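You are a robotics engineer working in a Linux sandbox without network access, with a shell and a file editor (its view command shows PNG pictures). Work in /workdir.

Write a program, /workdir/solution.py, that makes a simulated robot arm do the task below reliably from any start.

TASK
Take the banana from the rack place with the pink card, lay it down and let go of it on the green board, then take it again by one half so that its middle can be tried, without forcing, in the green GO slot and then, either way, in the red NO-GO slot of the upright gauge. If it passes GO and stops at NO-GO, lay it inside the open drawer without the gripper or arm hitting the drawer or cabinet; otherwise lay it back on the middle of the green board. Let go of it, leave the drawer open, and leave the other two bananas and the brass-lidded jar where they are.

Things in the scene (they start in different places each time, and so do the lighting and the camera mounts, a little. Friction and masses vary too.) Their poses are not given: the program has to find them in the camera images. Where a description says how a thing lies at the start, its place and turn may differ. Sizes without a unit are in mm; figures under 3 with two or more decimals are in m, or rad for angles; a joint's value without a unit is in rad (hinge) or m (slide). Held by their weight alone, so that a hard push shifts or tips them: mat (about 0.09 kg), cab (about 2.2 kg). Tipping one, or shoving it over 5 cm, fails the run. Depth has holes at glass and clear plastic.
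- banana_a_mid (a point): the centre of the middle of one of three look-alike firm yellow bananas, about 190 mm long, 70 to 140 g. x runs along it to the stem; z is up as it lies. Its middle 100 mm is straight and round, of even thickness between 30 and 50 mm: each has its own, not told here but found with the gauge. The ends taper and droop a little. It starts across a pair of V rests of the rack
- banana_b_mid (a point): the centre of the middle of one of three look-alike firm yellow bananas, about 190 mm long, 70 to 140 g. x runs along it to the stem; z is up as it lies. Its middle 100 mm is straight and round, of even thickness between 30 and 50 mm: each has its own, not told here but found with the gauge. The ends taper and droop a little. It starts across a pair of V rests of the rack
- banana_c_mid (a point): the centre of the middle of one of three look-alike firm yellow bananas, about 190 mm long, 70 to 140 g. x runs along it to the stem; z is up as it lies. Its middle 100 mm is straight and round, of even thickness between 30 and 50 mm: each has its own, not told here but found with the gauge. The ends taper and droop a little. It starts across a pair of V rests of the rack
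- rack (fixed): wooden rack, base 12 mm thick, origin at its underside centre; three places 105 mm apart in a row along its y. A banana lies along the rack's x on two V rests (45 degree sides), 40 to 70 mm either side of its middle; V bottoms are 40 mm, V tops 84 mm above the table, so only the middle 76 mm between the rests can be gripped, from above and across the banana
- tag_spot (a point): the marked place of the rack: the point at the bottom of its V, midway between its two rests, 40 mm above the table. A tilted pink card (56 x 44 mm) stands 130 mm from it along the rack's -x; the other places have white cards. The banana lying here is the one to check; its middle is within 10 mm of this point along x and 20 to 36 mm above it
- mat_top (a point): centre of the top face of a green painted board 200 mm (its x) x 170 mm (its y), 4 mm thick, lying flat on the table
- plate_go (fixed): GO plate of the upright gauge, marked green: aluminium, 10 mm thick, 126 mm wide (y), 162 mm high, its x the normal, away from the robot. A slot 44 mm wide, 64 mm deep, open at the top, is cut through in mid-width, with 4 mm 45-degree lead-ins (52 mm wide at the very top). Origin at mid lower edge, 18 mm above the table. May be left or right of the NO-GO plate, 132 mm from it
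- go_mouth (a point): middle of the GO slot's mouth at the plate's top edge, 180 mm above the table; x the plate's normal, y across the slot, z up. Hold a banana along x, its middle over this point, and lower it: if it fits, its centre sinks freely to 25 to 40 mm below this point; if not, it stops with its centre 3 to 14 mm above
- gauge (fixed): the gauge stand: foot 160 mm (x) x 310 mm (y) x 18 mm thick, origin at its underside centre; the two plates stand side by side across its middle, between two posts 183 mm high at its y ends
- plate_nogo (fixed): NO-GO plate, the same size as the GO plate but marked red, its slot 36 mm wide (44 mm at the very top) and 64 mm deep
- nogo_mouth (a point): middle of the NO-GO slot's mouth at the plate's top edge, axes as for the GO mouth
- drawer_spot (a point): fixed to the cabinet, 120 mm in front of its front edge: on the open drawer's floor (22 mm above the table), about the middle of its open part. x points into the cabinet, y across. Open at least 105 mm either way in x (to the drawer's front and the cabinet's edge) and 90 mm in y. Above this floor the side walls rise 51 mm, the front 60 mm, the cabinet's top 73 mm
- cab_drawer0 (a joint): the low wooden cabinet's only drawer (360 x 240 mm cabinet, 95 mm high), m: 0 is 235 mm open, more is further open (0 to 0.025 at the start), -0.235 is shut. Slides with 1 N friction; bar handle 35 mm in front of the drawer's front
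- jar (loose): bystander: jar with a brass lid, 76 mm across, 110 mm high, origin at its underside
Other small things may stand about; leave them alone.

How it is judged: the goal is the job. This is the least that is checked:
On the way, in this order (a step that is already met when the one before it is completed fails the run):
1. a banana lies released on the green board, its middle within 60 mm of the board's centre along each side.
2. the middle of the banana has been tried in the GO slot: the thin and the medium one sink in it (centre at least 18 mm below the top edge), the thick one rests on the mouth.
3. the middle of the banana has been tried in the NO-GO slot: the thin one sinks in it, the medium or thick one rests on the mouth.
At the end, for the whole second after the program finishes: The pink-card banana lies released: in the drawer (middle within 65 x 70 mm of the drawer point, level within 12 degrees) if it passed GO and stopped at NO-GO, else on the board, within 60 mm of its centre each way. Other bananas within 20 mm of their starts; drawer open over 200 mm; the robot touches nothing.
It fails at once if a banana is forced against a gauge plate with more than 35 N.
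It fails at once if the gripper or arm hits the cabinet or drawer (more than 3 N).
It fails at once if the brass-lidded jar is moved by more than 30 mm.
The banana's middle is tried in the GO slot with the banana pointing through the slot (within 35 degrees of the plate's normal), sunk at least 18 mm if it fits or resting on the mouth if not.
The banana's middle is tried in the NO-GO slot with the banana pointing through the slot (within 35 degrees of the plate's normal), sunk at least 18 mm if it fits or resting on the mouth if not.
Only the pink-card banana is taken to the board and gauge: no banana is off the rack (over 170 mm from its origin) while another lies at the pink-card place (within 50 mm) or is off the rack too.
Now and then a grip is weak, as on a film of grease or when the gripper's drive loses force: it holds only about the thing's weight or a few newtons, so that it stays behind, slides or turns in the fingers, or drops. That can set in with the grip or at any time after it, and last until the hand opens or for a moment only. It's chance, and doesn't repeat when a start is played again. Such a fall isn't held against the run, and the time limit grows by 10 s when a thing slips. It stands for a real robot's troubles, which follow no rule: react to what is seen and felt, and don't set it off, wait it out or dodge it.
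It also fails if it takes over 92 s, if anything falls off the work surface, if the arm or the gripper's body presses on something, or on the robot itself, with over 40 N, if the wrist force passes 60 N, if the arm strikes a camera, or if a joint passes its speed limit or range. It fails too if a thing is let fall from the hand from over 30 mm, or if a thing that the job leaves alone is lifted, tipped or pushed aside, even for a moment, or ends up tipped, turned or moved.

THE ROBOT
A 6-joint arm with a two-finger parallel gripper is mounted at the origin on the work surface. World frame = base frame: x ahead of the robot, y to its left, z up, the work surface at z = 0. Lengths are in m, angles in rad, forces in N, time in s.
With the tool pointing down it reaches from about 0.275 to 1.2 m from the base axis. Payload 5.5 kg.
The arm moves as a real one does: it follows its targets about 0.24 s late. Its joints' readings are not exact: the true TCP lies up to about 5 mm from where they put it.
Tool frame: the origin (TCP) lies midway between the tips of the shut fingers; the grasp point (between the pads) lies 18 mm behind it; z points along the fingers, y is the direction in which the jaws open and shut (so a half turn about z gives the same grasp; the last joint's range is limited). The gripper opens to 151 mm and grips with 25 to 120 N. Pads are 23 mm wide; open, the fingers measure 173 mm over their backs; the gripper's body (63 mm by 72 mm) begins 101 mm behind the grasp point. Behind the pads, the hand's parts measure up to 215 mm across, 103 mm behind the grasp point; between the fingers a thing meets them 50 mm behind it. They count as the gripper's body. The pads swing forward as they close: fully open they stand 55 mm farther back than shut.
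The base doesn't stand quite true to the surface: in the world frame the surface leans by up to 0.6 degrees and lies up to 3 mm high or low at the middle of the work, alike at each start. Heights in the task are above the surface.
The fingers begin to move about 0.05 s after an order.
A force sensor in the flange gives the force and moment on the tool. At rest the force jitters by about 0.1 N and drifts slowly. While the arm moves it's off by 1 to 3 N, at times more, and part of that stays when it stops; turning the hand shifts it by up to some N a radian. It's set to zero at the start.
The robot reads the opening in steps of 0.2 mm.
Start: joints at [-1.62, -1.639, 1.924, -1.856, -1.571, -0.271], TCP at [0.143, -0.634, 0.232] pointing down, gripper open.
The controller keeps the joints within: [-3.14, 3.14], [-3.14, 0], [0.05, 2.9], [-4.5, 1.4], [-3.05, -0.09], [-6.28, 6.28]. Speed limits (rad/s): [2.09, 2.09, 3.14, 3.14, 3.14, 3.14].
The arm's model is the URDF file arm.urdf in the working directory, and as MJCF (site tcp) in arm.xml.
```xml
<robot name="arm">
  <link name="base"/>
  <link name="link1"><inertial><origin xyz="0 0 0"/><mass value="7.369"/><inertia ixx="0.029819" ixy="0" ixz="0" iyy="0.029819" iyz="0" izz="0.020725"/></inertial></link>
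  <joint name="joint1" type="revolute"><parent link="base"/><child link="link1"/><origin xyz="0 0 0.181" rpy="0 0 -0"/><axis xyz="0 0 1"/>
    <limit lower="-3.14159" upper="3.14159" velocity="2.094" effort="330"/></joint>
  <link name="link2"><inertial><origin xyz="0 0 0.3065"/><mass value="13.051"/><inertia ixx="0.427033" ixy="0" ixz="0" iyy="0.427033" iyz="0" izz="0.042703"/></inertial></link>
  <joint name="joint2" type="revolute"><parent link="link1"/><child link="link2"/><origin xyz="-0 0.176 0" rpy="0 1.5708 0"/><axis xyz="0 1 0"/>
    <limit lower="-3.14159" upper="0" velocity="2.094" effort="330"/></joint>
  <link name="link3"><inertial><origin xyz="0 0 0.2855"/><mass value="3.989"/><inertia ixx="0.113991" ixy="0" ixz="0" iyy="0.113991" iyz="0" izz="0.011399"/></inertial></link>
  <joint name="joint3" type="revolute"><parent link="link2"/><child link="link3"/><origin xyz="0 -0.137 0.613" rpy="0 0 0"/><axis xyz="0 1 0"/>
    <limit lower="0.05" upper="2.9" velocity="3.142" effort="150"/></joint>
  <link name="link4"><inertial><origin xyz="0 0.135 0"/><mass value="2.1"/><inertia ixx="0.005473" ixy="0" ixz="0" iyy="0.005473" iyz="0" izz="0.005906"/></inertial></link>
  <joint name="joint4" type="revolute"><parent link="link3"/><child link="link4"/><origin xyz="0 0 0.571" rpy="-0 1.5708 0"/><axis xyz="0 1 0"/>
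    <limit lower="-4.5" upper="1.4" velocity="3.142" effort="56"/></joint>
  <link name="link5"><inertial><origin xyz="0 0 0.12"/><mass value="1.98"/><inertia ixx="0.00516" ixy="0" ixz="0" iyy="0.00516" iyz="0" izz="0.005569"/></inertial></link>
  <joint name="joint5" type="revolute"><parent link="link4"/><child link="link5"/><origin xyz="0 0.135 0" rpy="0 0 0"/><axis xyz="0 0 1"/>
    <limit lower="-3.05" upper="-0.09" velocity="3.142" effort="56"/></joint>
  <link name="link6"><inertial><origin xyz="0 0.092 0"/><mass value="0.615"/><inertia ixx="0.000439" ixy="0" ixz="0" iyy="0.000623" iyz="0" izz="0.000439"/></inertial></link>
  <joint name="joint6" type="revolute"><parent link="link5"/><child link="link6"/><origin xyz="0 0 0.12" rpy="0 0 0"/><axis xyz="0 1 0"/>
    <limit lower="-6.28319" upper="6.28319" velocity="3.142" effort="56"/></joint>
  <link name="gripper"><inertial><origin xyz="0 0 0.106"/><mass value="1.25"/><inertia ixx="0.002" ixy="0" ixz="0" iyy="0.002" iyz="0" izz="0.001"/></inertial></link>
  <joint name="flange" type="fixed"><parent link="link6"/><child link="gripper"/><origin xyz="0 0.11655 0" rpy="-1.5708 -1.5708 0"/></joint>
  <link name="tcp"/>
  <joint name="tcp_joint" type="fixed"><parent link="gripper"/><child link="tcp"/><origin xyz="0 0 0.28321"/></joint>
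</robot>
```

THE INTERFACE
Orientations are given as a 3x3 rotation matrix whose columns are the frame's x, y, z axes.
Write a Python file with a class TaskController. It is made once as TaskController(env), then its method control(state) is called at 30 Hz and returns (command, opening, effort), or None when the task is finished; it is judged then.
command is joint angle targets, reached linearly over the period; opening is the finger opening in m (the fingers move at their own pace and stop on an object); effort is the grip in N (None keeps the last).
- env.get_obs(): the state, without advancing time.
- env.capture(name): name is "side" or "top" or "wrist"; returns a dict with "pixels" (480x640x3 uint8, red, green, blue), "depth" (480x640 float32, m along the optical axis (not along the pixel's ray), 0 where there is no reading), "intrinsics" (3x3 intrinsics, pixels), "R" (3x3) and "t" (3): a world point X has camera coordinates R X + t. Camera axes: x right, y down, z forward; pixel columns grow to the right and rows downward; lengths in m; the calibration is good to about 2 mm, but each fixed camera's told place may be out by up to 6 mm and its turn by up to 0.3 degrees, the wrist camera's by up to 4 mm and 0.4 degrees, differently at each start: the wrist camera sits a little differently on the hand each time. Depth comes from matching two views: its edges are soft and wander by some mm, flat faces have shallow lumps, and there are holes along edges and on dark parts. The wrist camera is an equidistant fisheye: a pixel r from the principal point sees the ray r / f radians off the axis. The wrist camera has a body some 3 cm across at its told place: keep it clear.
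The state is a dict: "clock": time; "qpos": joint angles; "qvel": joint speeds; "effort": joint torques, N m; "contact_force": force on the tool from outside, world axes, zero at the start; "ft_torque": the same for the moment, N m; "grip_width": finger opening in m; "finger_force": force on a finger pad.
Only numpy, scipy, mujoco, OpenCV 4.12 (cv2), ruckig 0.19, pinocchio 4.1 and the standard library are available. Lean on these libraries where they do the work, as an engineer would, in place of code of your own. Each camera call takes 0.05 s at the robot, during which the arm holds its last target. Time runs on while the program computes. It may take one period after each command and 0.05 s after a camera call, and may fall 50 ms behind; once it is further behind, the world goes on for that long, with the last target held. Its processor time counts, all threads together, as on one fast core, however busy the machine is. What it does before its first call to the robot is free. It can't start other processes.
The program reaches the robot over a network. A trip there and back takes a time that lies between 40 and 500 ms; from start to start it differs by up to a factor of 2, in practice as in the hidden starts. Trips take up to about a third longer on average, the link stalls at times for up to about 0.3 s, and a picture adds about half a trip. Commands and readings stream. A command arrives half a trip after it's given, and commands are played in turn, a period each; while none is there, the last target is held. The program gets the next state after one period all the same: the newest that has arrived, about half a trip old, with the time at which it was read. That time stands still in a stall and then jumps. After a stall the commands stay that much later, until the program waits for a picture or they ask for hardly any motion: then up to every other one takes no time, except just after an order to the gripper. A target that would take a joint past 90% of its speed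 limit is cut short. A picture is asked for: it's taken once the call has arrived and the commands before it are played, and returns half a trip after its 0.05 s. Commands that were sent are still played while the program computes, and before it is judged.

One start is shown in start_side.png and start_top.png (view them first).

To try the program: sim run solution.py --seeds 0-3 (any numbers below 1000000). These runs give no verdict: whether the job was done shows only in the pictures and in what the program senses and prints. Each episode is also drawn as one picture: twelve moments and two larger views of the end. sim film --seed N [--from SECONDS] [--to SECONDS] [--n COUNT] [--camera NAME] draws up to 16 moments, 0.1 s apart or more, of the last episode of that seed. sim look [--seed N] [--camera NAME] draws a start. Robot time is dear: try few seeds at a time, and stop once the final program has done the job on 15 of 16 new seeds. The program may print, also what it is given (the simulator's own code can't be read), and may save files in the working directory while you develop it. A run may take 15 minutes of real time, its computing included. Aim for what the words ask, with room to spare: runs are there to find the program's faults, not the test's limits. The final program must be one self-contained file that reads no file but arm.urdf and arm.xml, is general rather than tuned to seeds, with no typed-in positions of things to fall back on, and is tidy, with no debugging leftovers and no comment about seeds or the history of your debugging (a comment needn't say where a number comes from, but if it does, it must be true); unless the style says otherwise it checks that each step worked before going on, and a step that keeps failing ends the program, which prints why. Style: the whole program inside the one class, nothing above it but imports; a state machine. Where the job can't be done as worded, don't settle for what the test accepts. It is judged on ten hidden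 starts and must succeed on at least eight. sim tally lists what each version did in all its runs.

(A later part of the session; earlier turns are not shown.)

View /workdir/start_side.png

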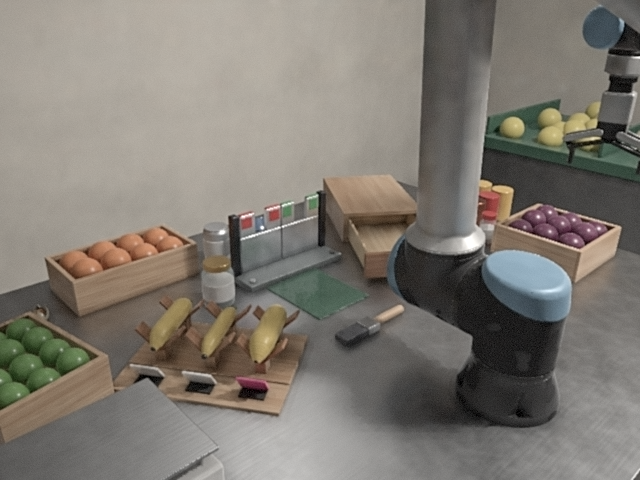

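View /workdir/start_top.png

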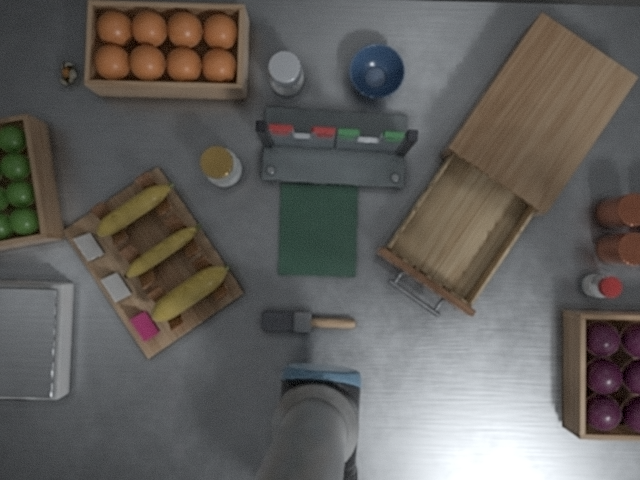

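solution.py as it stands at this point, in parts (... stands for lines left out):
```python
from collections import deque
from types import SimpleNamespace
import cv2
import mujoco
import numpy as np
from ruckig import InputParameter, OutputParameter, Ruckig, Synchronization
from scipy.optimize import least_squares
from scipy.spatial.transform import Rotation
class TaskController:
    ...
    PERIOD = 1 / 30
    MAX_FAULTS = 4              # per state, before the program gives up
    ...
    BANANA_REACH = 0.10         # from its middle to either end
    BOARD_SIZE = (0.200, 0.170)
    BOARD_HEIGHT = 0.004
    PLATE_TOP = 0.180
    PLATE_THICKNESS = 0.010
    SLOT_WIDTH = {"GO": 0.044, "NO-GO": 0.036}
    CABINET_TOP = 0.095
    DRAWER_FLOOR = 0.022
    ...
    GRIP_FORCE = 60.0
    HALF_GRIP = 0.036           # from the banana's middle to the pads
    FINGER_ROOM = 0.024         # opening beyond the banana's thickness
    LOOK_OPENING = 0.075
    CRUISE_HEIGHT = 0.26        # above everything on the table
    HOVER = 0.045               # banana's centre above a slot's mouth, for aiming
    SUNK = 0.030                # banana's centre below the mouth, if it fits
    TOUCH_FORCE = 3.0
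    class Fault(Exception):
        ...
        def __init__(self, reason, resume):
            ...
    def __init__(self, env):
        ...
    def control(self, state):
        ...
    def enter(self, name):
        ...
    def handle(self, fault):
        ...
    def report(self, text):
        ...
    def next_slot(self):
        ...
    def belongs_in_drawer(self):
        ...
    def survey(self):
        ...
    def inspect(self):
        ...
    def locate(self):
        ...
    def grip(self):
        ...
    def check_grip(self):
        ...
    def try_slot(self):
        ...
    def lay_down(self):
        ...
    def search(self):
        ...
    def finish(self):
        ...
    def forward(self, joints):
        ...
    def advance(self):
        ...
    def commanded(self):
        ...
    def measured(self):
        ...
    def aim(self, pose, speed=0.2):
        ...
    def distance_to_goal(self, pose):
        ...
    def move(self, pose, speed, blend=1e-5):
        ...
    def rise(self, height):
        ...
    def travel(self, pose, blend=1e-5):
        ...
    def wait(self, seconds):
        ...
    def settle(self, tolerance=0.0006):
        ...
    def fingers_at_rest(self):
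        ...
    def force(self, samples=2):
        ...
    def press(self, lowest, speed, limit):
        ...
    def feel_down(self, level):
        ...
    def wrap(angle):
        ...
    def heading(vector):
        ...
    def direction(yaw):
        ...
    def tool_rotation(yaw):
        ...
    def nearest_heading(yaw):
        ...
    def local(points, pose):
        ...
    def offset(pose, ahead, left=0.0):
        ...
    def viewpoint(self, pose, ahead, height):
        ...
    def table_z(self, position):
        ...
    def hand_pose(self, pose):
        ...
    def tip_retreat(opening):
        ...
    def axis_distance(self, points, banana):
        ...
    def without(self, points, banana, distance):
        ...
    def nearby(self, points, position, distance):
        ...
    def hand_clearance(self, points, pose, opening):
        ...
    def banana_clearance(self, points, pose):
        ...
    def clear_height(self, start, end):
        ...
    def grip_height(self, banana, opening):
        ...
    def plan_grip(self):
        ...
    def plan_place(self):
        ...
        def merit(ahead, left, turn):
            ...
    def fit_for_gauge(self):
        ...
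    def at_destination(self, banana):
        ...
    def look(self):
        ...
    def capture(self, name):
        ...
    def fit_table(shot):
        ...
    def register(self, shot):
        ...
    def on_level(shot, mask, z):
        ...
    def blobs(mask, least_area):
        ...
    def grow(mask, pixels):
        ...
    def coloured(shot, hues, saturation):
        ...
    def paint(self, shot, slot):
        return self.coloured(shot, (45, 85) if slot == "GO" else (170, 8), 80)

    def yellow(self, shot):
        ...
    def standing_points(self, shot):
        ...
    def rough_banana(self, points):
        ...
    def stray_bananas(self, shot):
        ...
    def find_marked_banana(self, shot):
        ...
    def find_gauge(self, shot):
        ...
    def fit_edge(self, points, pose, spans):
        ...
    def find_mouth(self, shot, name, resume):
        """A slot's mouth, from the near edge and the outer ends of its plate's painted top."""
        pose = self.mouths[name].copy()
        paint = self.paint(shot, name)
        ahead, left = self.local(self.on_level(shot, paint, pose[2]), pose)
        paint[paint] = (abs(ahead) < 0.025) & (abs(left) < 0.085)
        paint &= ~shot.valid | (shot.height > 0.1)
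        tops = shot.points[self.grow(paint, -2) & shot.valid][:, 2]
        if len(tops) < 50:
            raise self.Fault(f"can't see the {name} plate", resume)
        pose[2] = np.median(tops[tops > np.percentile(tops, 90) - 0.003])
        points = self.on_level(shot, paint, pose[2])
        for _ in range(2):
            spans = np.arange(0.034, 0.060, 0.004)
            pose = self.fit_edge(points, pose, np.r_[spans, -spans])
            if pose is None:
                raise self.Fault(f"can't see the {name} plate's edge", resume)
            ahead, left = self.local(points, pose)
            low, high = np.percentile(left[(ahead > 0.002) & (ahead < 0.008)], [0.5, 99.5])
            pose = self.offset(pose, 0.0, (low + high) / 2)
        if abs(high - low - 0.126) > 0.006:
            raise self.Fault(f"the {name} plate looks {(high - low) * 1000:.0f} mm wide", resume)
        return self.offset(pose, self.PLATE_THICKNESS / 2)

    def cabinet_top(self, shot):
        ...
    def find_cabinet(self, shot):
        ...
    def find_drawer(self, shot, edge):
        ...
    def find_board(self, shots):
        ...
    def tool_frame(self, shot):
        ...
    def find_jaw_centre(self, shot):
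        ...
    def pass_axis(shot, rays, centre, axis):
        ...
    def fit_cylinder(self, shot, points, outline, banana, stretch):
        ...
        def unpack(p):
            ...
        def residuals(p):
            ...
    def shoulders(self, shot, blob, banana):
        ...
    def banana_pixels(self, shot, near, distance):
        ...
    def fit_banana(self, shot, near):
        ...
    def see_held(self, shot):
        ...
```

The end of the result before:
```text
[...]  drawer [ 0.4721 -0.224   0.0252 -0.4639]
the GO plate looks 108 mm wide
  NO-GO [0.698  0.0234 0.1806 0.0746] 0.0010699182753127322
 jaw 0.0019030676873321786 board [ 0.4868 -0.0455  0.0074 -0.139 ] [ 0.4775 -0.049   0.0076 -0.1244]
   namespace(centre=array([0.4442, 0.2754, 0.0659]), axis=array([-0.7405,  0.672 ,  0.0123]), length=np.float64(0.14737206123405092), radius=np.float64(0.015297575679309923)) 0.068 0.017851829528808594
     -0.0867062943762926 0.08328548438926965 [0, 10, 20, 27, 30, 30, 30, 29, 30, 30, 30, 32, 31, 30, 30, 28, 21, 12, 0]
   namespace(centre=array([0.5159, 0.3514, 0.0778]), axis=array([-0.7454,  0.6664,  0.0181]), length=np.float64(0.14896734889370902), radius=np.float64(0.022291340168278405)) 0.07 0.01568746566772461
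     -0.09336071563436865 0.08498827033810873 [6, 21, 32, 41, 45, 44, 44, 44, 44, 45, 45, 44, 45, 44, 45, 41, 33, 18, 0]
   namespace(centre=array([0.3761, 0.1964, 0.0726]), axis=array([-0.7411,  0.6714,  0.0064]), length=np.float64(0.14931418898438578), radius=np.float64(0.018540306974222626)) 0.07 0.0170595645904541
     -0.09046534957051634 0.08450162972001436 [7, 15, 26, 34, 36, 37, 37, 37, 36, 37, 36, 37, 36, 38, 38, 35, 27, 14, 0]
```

```bash
cd /workdir; cat >> off.py <<'E'
    im=g.rgb[...,::-1].copy()
    for n in('GO','NO-GO'):
        m=c.paint(g,n);im[m&~c.grow(m,-1)]=255
    ims=globals().get('ims',[])+[cv2.resize(im[150:290],None,fx=3,fy=3,interpolation=0)]
cv2.imwrite('m.png',np.vstack(ims))
E
python off.py >/dev/null
```

View /workdir/m.png

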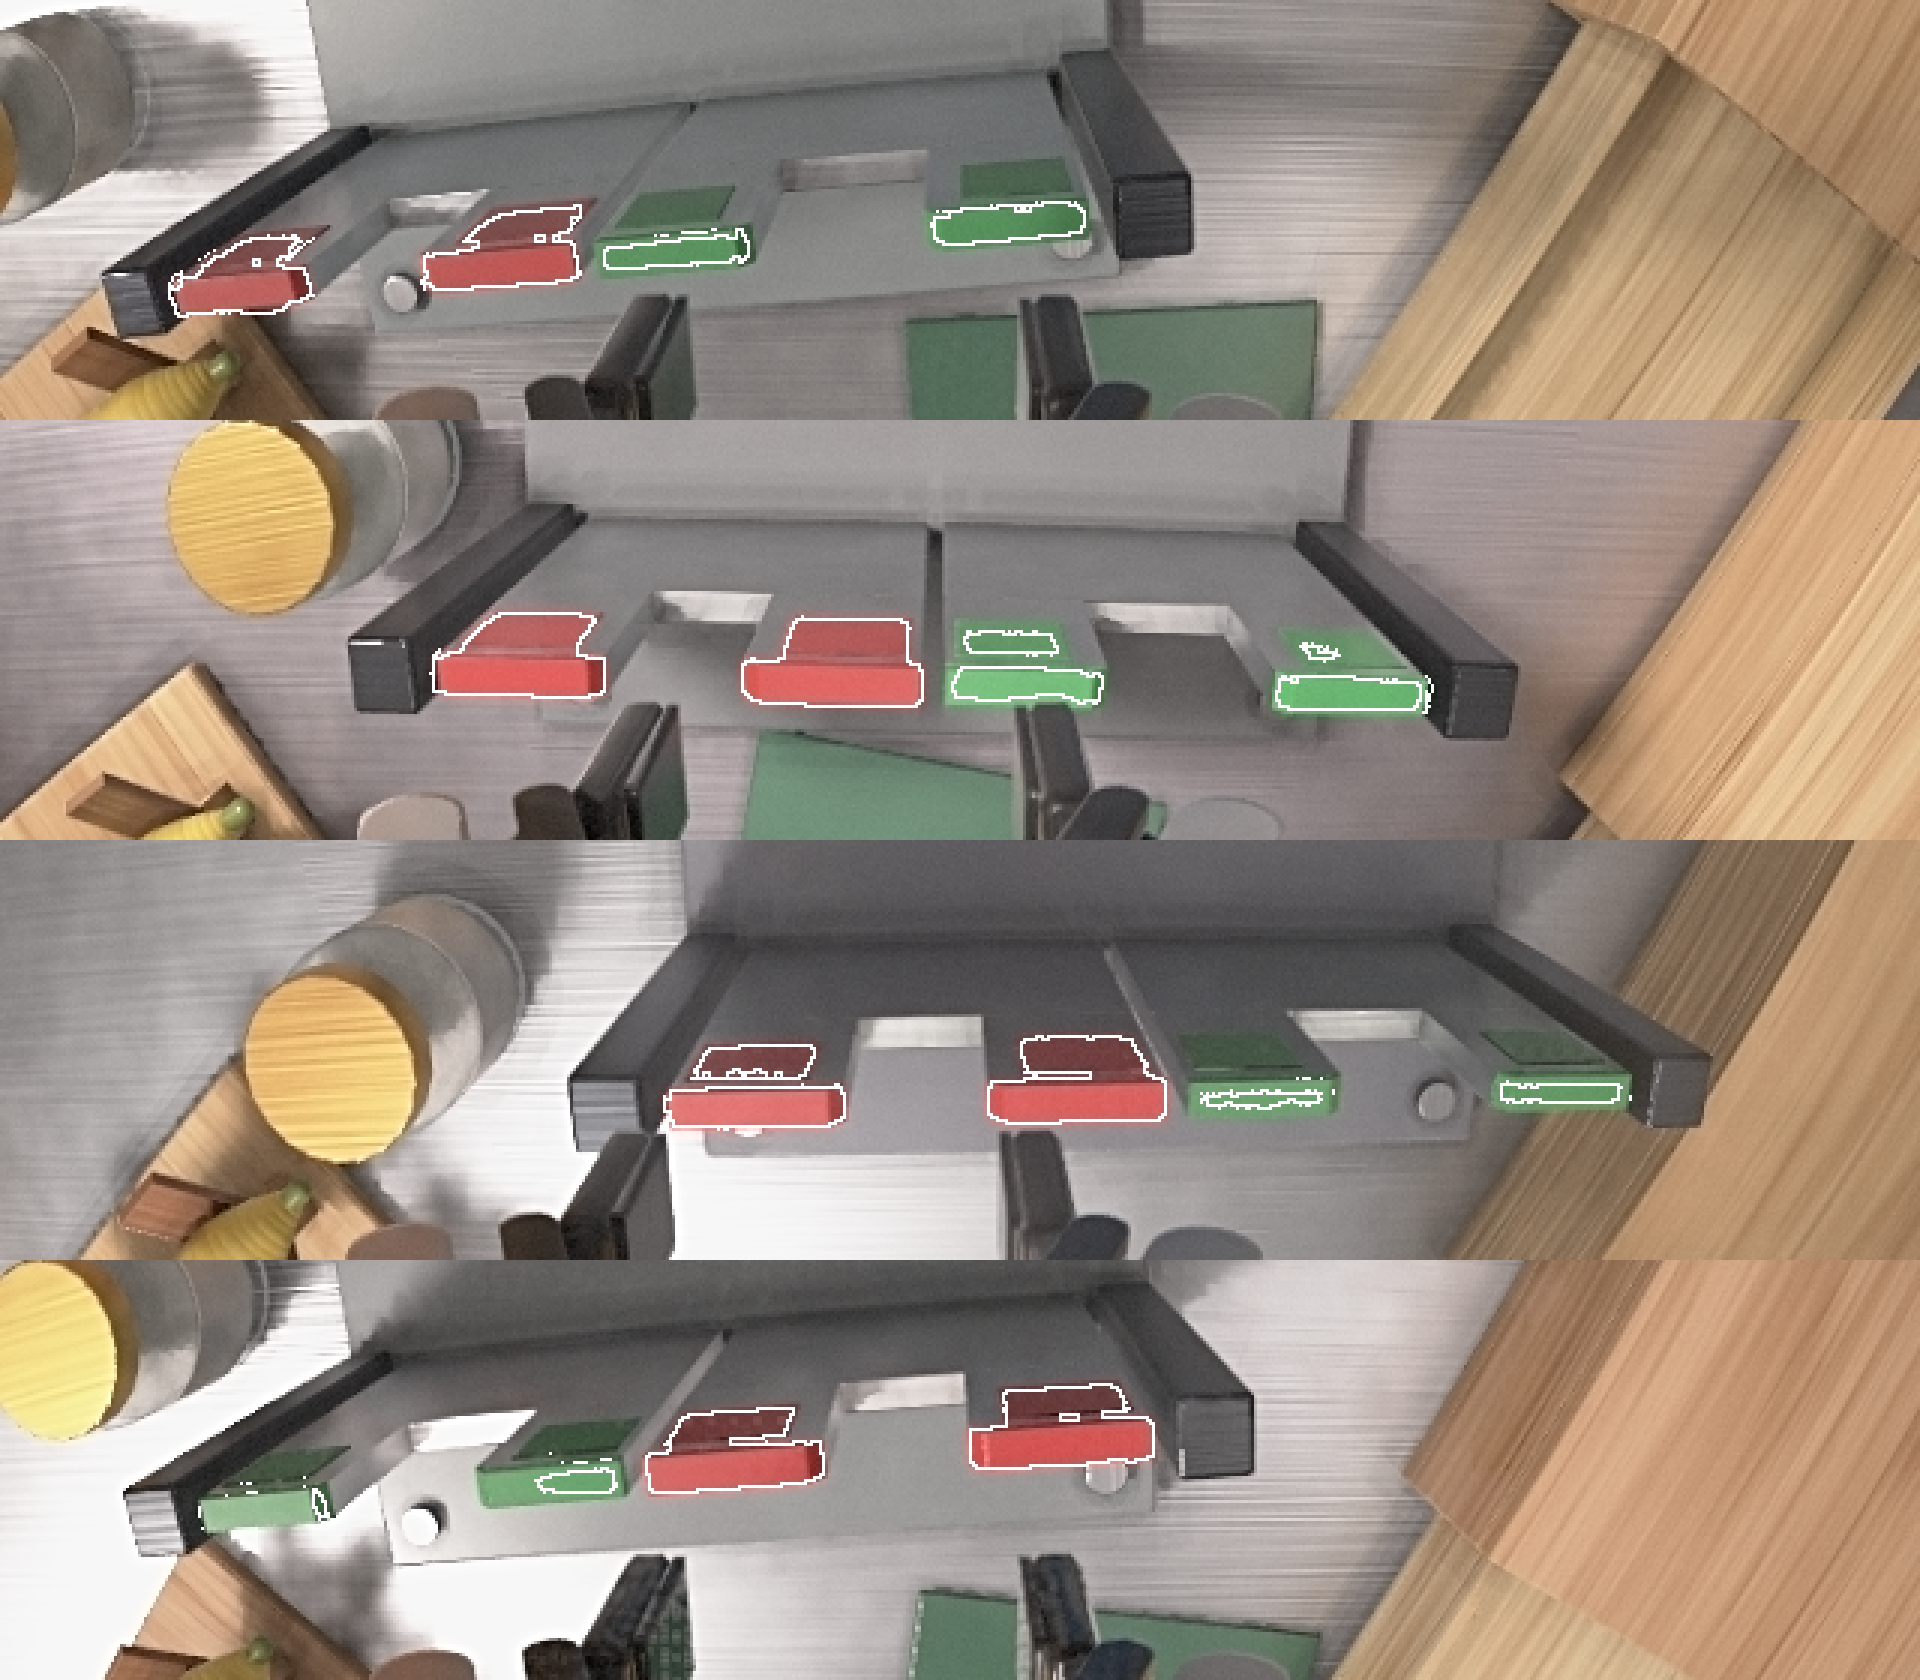

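```bash
cd /workdir; python - <<'E'
s=open('solution.py').read()
s=s.replace('''        return self.coloured(shot, (45, 85) if slot == "GO" else (170, 8), 80)
''','''        return self.coloured(shot, (45, 85), 40) if slot == "GO" else self.coloured(shot, (168, 8), 60)
''')
s=s.replace('''        pose[2] = np.median(tops[tops > np.percentile(tops, 90) - 0.003])
        points = self.on_level(shot, paint, pose[2])
''','''        pose[2] = np.median(tops[tops > np.percentile(tops, 90) - 0.003])
        # Colour bleeds over the edges: they lie where it is at half its strength.
        strength = cv2.absdiff(shot.rgb[..., 0], shot.rgb[..., 1])[paint]
        points = self.on_level(shot, paint, pose[2])[strength > np.percentile(strength, 85) / 2]
''')
open('solution.py','w').write(s)
E
python off.py | grep -E "GO|plate"
cat > tail.py <<'E'

import pickle as _p, os as _os, time as _t
_Base=TaskController
class TaskController(_Base):
    def __init__(s,env):
        s._log=[];s._caps=[];s._ev=[]
        class E:
            def get_obs(_): return env.get_obs()
            def capture(_,n):
                r=env.capture(n);s._caps.append((s.obs['clock'],s.state,n,r));return r
        super().__init__(E())
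    def enter(s,n):
        s._ev.append(f"{n}@{s.obs['clock']:.1f}");super().enter(n)
    def see_held(s,shot):
        super().see_held(shot);print(f"   {s.obs['clock']:.1f} held",(s.held.centre*1000).round(1),s.held.axis.round(3),'w %.1f jaw %.1f'%(s.obs['grip_width']*1000,s.jaw_centre*1000))
    def find_mouth(s,shot,n,*a):
        r=super().find_mouth(shot,n,*a);print('   mouth',n,r.round(4));return r
    def fit_banana(s,*a):
        b=super().fit_banana(*a)
        if b: print('   banana',b.centre.round(4),b.axis.round(3),'d %.1f sh %.0f'%(b.radius*2000,s.shoulder*1000))
        return b
    def plan_place(s):
        t=_t.process_time();r=super().plan_place();print('   place',r.round(3),'board',s.board.round(3),'drawer',s.drawer.round(3),'cpu %.2f'%(_t.process_time()-t));return r
    def control(s,st):
        try: r=super().control(st)
        except Exception:
            import traceback;traceback.print_exc();print(traceback.format_exc());r=None
        s._log.append((st,s.state,s.commanded(),s.measured(),s.opening))
        if r is None:
            print(' '.join(s._ev))
            k=int(abs([c for c in s._caps if c[2]=='top'][0][3]['t'][0])*1e6)
            _p.dump({'log':s._log,'caps':s._caps},open(f'/workdir/d/r{k}.pkl','wb'));print('saved',k)
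        return r
E
cat > go.sh <<'E'
cat solution.py tail.py $2 > dev.py; sim run dev.py --seeds $1
E
sh go.sh 0-1
```

```text
 {'GO': array([0.6974, 0.0404, 0.1882, 0.0703]), 'NO-GO': array([0.688 , 0.1739, 0.1883, 0.0703])}
  GO [0.6857 0.0379 0.1781 0.0854] -0.0015741934261391376
  NO-GO [0.6741 0.1691 0.1785 0.0889] -0.0013435219141002715
 {'GO': array([ 0.6809, -0.0554,  0.1886, -0.0266]), 'NO-GO': array([ 0.6845,  0.0812,  0.1881, -0.0266])}
  GO [ 0.6792 -0.0508  0.1815 -0.0244] 0.002613000154528502
  NO-GO [ 0.682   0.0809  0.1823 -0.022 ] 0.0034881439663186162
 {'GO': array([ 0.6803, -0.1089,  0.1855, -0.0028]), 'NO-GO': array([ 0.6807,  0.0253,  0.1861, -0.0028])}
  GO [ 0.683  -0.1122  0.1795  0.0316] 0.0003066556432724365
  NO-GO [0.6798 0.0191 0.1803 0.0226] 0.001015739377736264
 {'GO': array([0.6981, 0.1623, 0.1879, 0.0492]), 'NO-GO': array([0.7047, 0.0277, 0.1877, 0.0492])}
  GO [0.6891 0.1549 0.1815 0.0623] 0.002432572151068603
  NO-GO [0.6981 0.0238 0.1806 0.0762] 0.0010726744822294031
seed 0: ran (52.48 s)
  peaks (forces smoothed over 0.04 s; joint_speed as a share of its limit): {'wrist_N': 34.16, 'joint_speed': 0.61}
  printed:
       mouth GO [0.6895 0.156  0.1807 0.071 ]
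       mouth NO-GO [0.6989 0.0248 0.1798 0.0758]
       banana [0.4425 0.2766 0.0662] [-0.743  0.669  0.015] d 30.0 sh 69
       10.1 held [ 0.8  1.3 -9.2] [ 1.    -0.003  0.004] w 27.8 jaw 1.4
       place [ 0.498 -0.023  0.007 -0.736] board [ 0.479 -0.05   0.007 -0.136] drawer [ 0.472 -0.224  0.025 -0.461] cpu 0.02
       banana [ 0.4989 -0.0223  0.0225] [-0.742  0.67   0.013] d 31.2 sh 67
       20.2 held [ 41.    2.  -10.6] [ 1.    -0.004  0.011] w 27.8 jaw 1.4
       22.8 held [ 39.    1.5 -11. ] [ 1.    -0.009  0.01 ] w 27.8 jaw 1.4
       mouth GO [0.6907 0.1557 0.1804 0.0835]
       33.4 held [ 41.    1.6 -11.1] [ 1.    -0.007  0.009] w 27.8 jaw 1.4
    [ 33.4 s] GO: sinks, centre -30 mm from the top edge
       34.8 held [ 39.    1.6 -11. ] [ 1.    -0.004  0.009] w 27.8 jaw 1.4
       mouth NO-GO [0.6986 0.0241 0.1804 0.0845]
       44.8 held [ 39.    1.3 -11. ] [ 1.    -0.003  0.011] w 27.8 jaw 1.4
    [ 44.8 s] NO-GO: sinks, centre -30 mm from the top edge
       place [ 0.498 -0.023  0.007 -0.736] board [ 0.479 -0.05   0.007 -0.136] drawer [ 0.472 -0.224  0.025 -0.461] cpu 0.02
       banana [ 0.4971 -0.0211  0.0229] [-0.737  0.676  0.01 ] d 30.8 sh 68
    [ 51.0 s] done: the banana (28.0 mm) lies on the board
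    SURVEY@0.0 INSPECT@0.0 LOCATE@4.2 GRIP@6.1 CHECK_GRIP@9.6 LAY_DOWN@10.1 LOCATE@15.3 GRIP@16.3 CHECK_GRIP@19.7 TRY_SLOT@20.2 TRY_SLOT@33.4 LAY_DOWN@44.8 LOCATE@49.8 FINISH@50.7 DONE@51.0
    saved 2652
seed 1: ran (40.28 s)
  peaks (forces smoothed over 0.04 s; joint_speed as a share of its limit): {'wrist_N': 21.87, 'joint_speed': 0.7}
  printed:
       mouth GO [ 0.682  -0.1116  0.1794  0.0218]
       mouth NO-GO [0.679  0.0202 0.1804 0.021 ]
       banana [0.4604 0.2752 0.0775] [-0.647  0.763  0.007] d 45.4 sh 70
       9.7 held [  2.6  -2.7 -18.9] [1.    0.007 0.021] w 45.2 jaw -2.0
       place [ 0.419 -0.008  0.009  0.08 ] board [ 0.419 -0.008  0.009  0.08 ] drawer [ 0.381 -0.251  0.026 -0.49 ] cpu 0.02
       banana [ 0.4189 -0.0076  0.0326] [-0.996 -0.088  0.011] d 44.9 sh 70
       19.6 held [ 38.3  -1.9 -17.8] [ 1.    -0.002  0.006] w 45.2 jaw -2.0
       22.1 held [ 36.3  -1.8 -17.7] [ 1.    -0.002  0.01 ] w 45.2 jaw -2.0
       mouth GO [ 0.6821 -0.1118  0.18    0.0305]
       27.4 held [ 36.3  -1.7 -17.6] [1.    0.001 0.012] w 45.2 jaw -2.0
    [ 27.4 s] GO: rests on the mouth, centre +8 mm from the top edge
       28.7 held [ 38.3  -1.8 -18. ] [1.    0.004 0.007] w 45.2 jaw -2.0
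       mouth NO-GO [0.6802 0.0199 0.1802 0.0293]
       32.8 held [ 38.3  -1.8 -18.1] [1.    0.005 0.007] w 45.2 jaw -2.0
    [ 32.8 s] NO-GO: rests on the mouth, centre +14 mm from the top edge
       place [ 0.419 -0.008  0.009  0.08 ] board [ 0.419 -0.008  0.009  0.08 ] drawer [ 0.381 -0.251  0.026 -0.49 ] cpu 0.01
       banana [ 0.4185 -0.0075  0.0327] [-0.997 -0.081  0.013] d 44.8 sh 70
    [ 38.9 s] done: the banana (45.2 mm) lies on the board
    SURVEY@0.0 INSPECT@0.0 LOCATE@3.8 GRIP@5.8 CHECK_GRIP@9.2 LAY_DOWN@9.7 LOCATE@14.7 GRIP@15.8 CHECK_GRIP@19.1 TRY_SLOT@19.6 TRY_SLOT@27.4 LAY_DOWN@32.8 LOCATE@37.8 FINISH@38.7 DONE@38.9
    saved 24439
seed 0 drawn, picture: /workdir/pics/film_8_0.png
seed 1 drawn, picture: /workdir/pics/film_8_1.png
2 run
```

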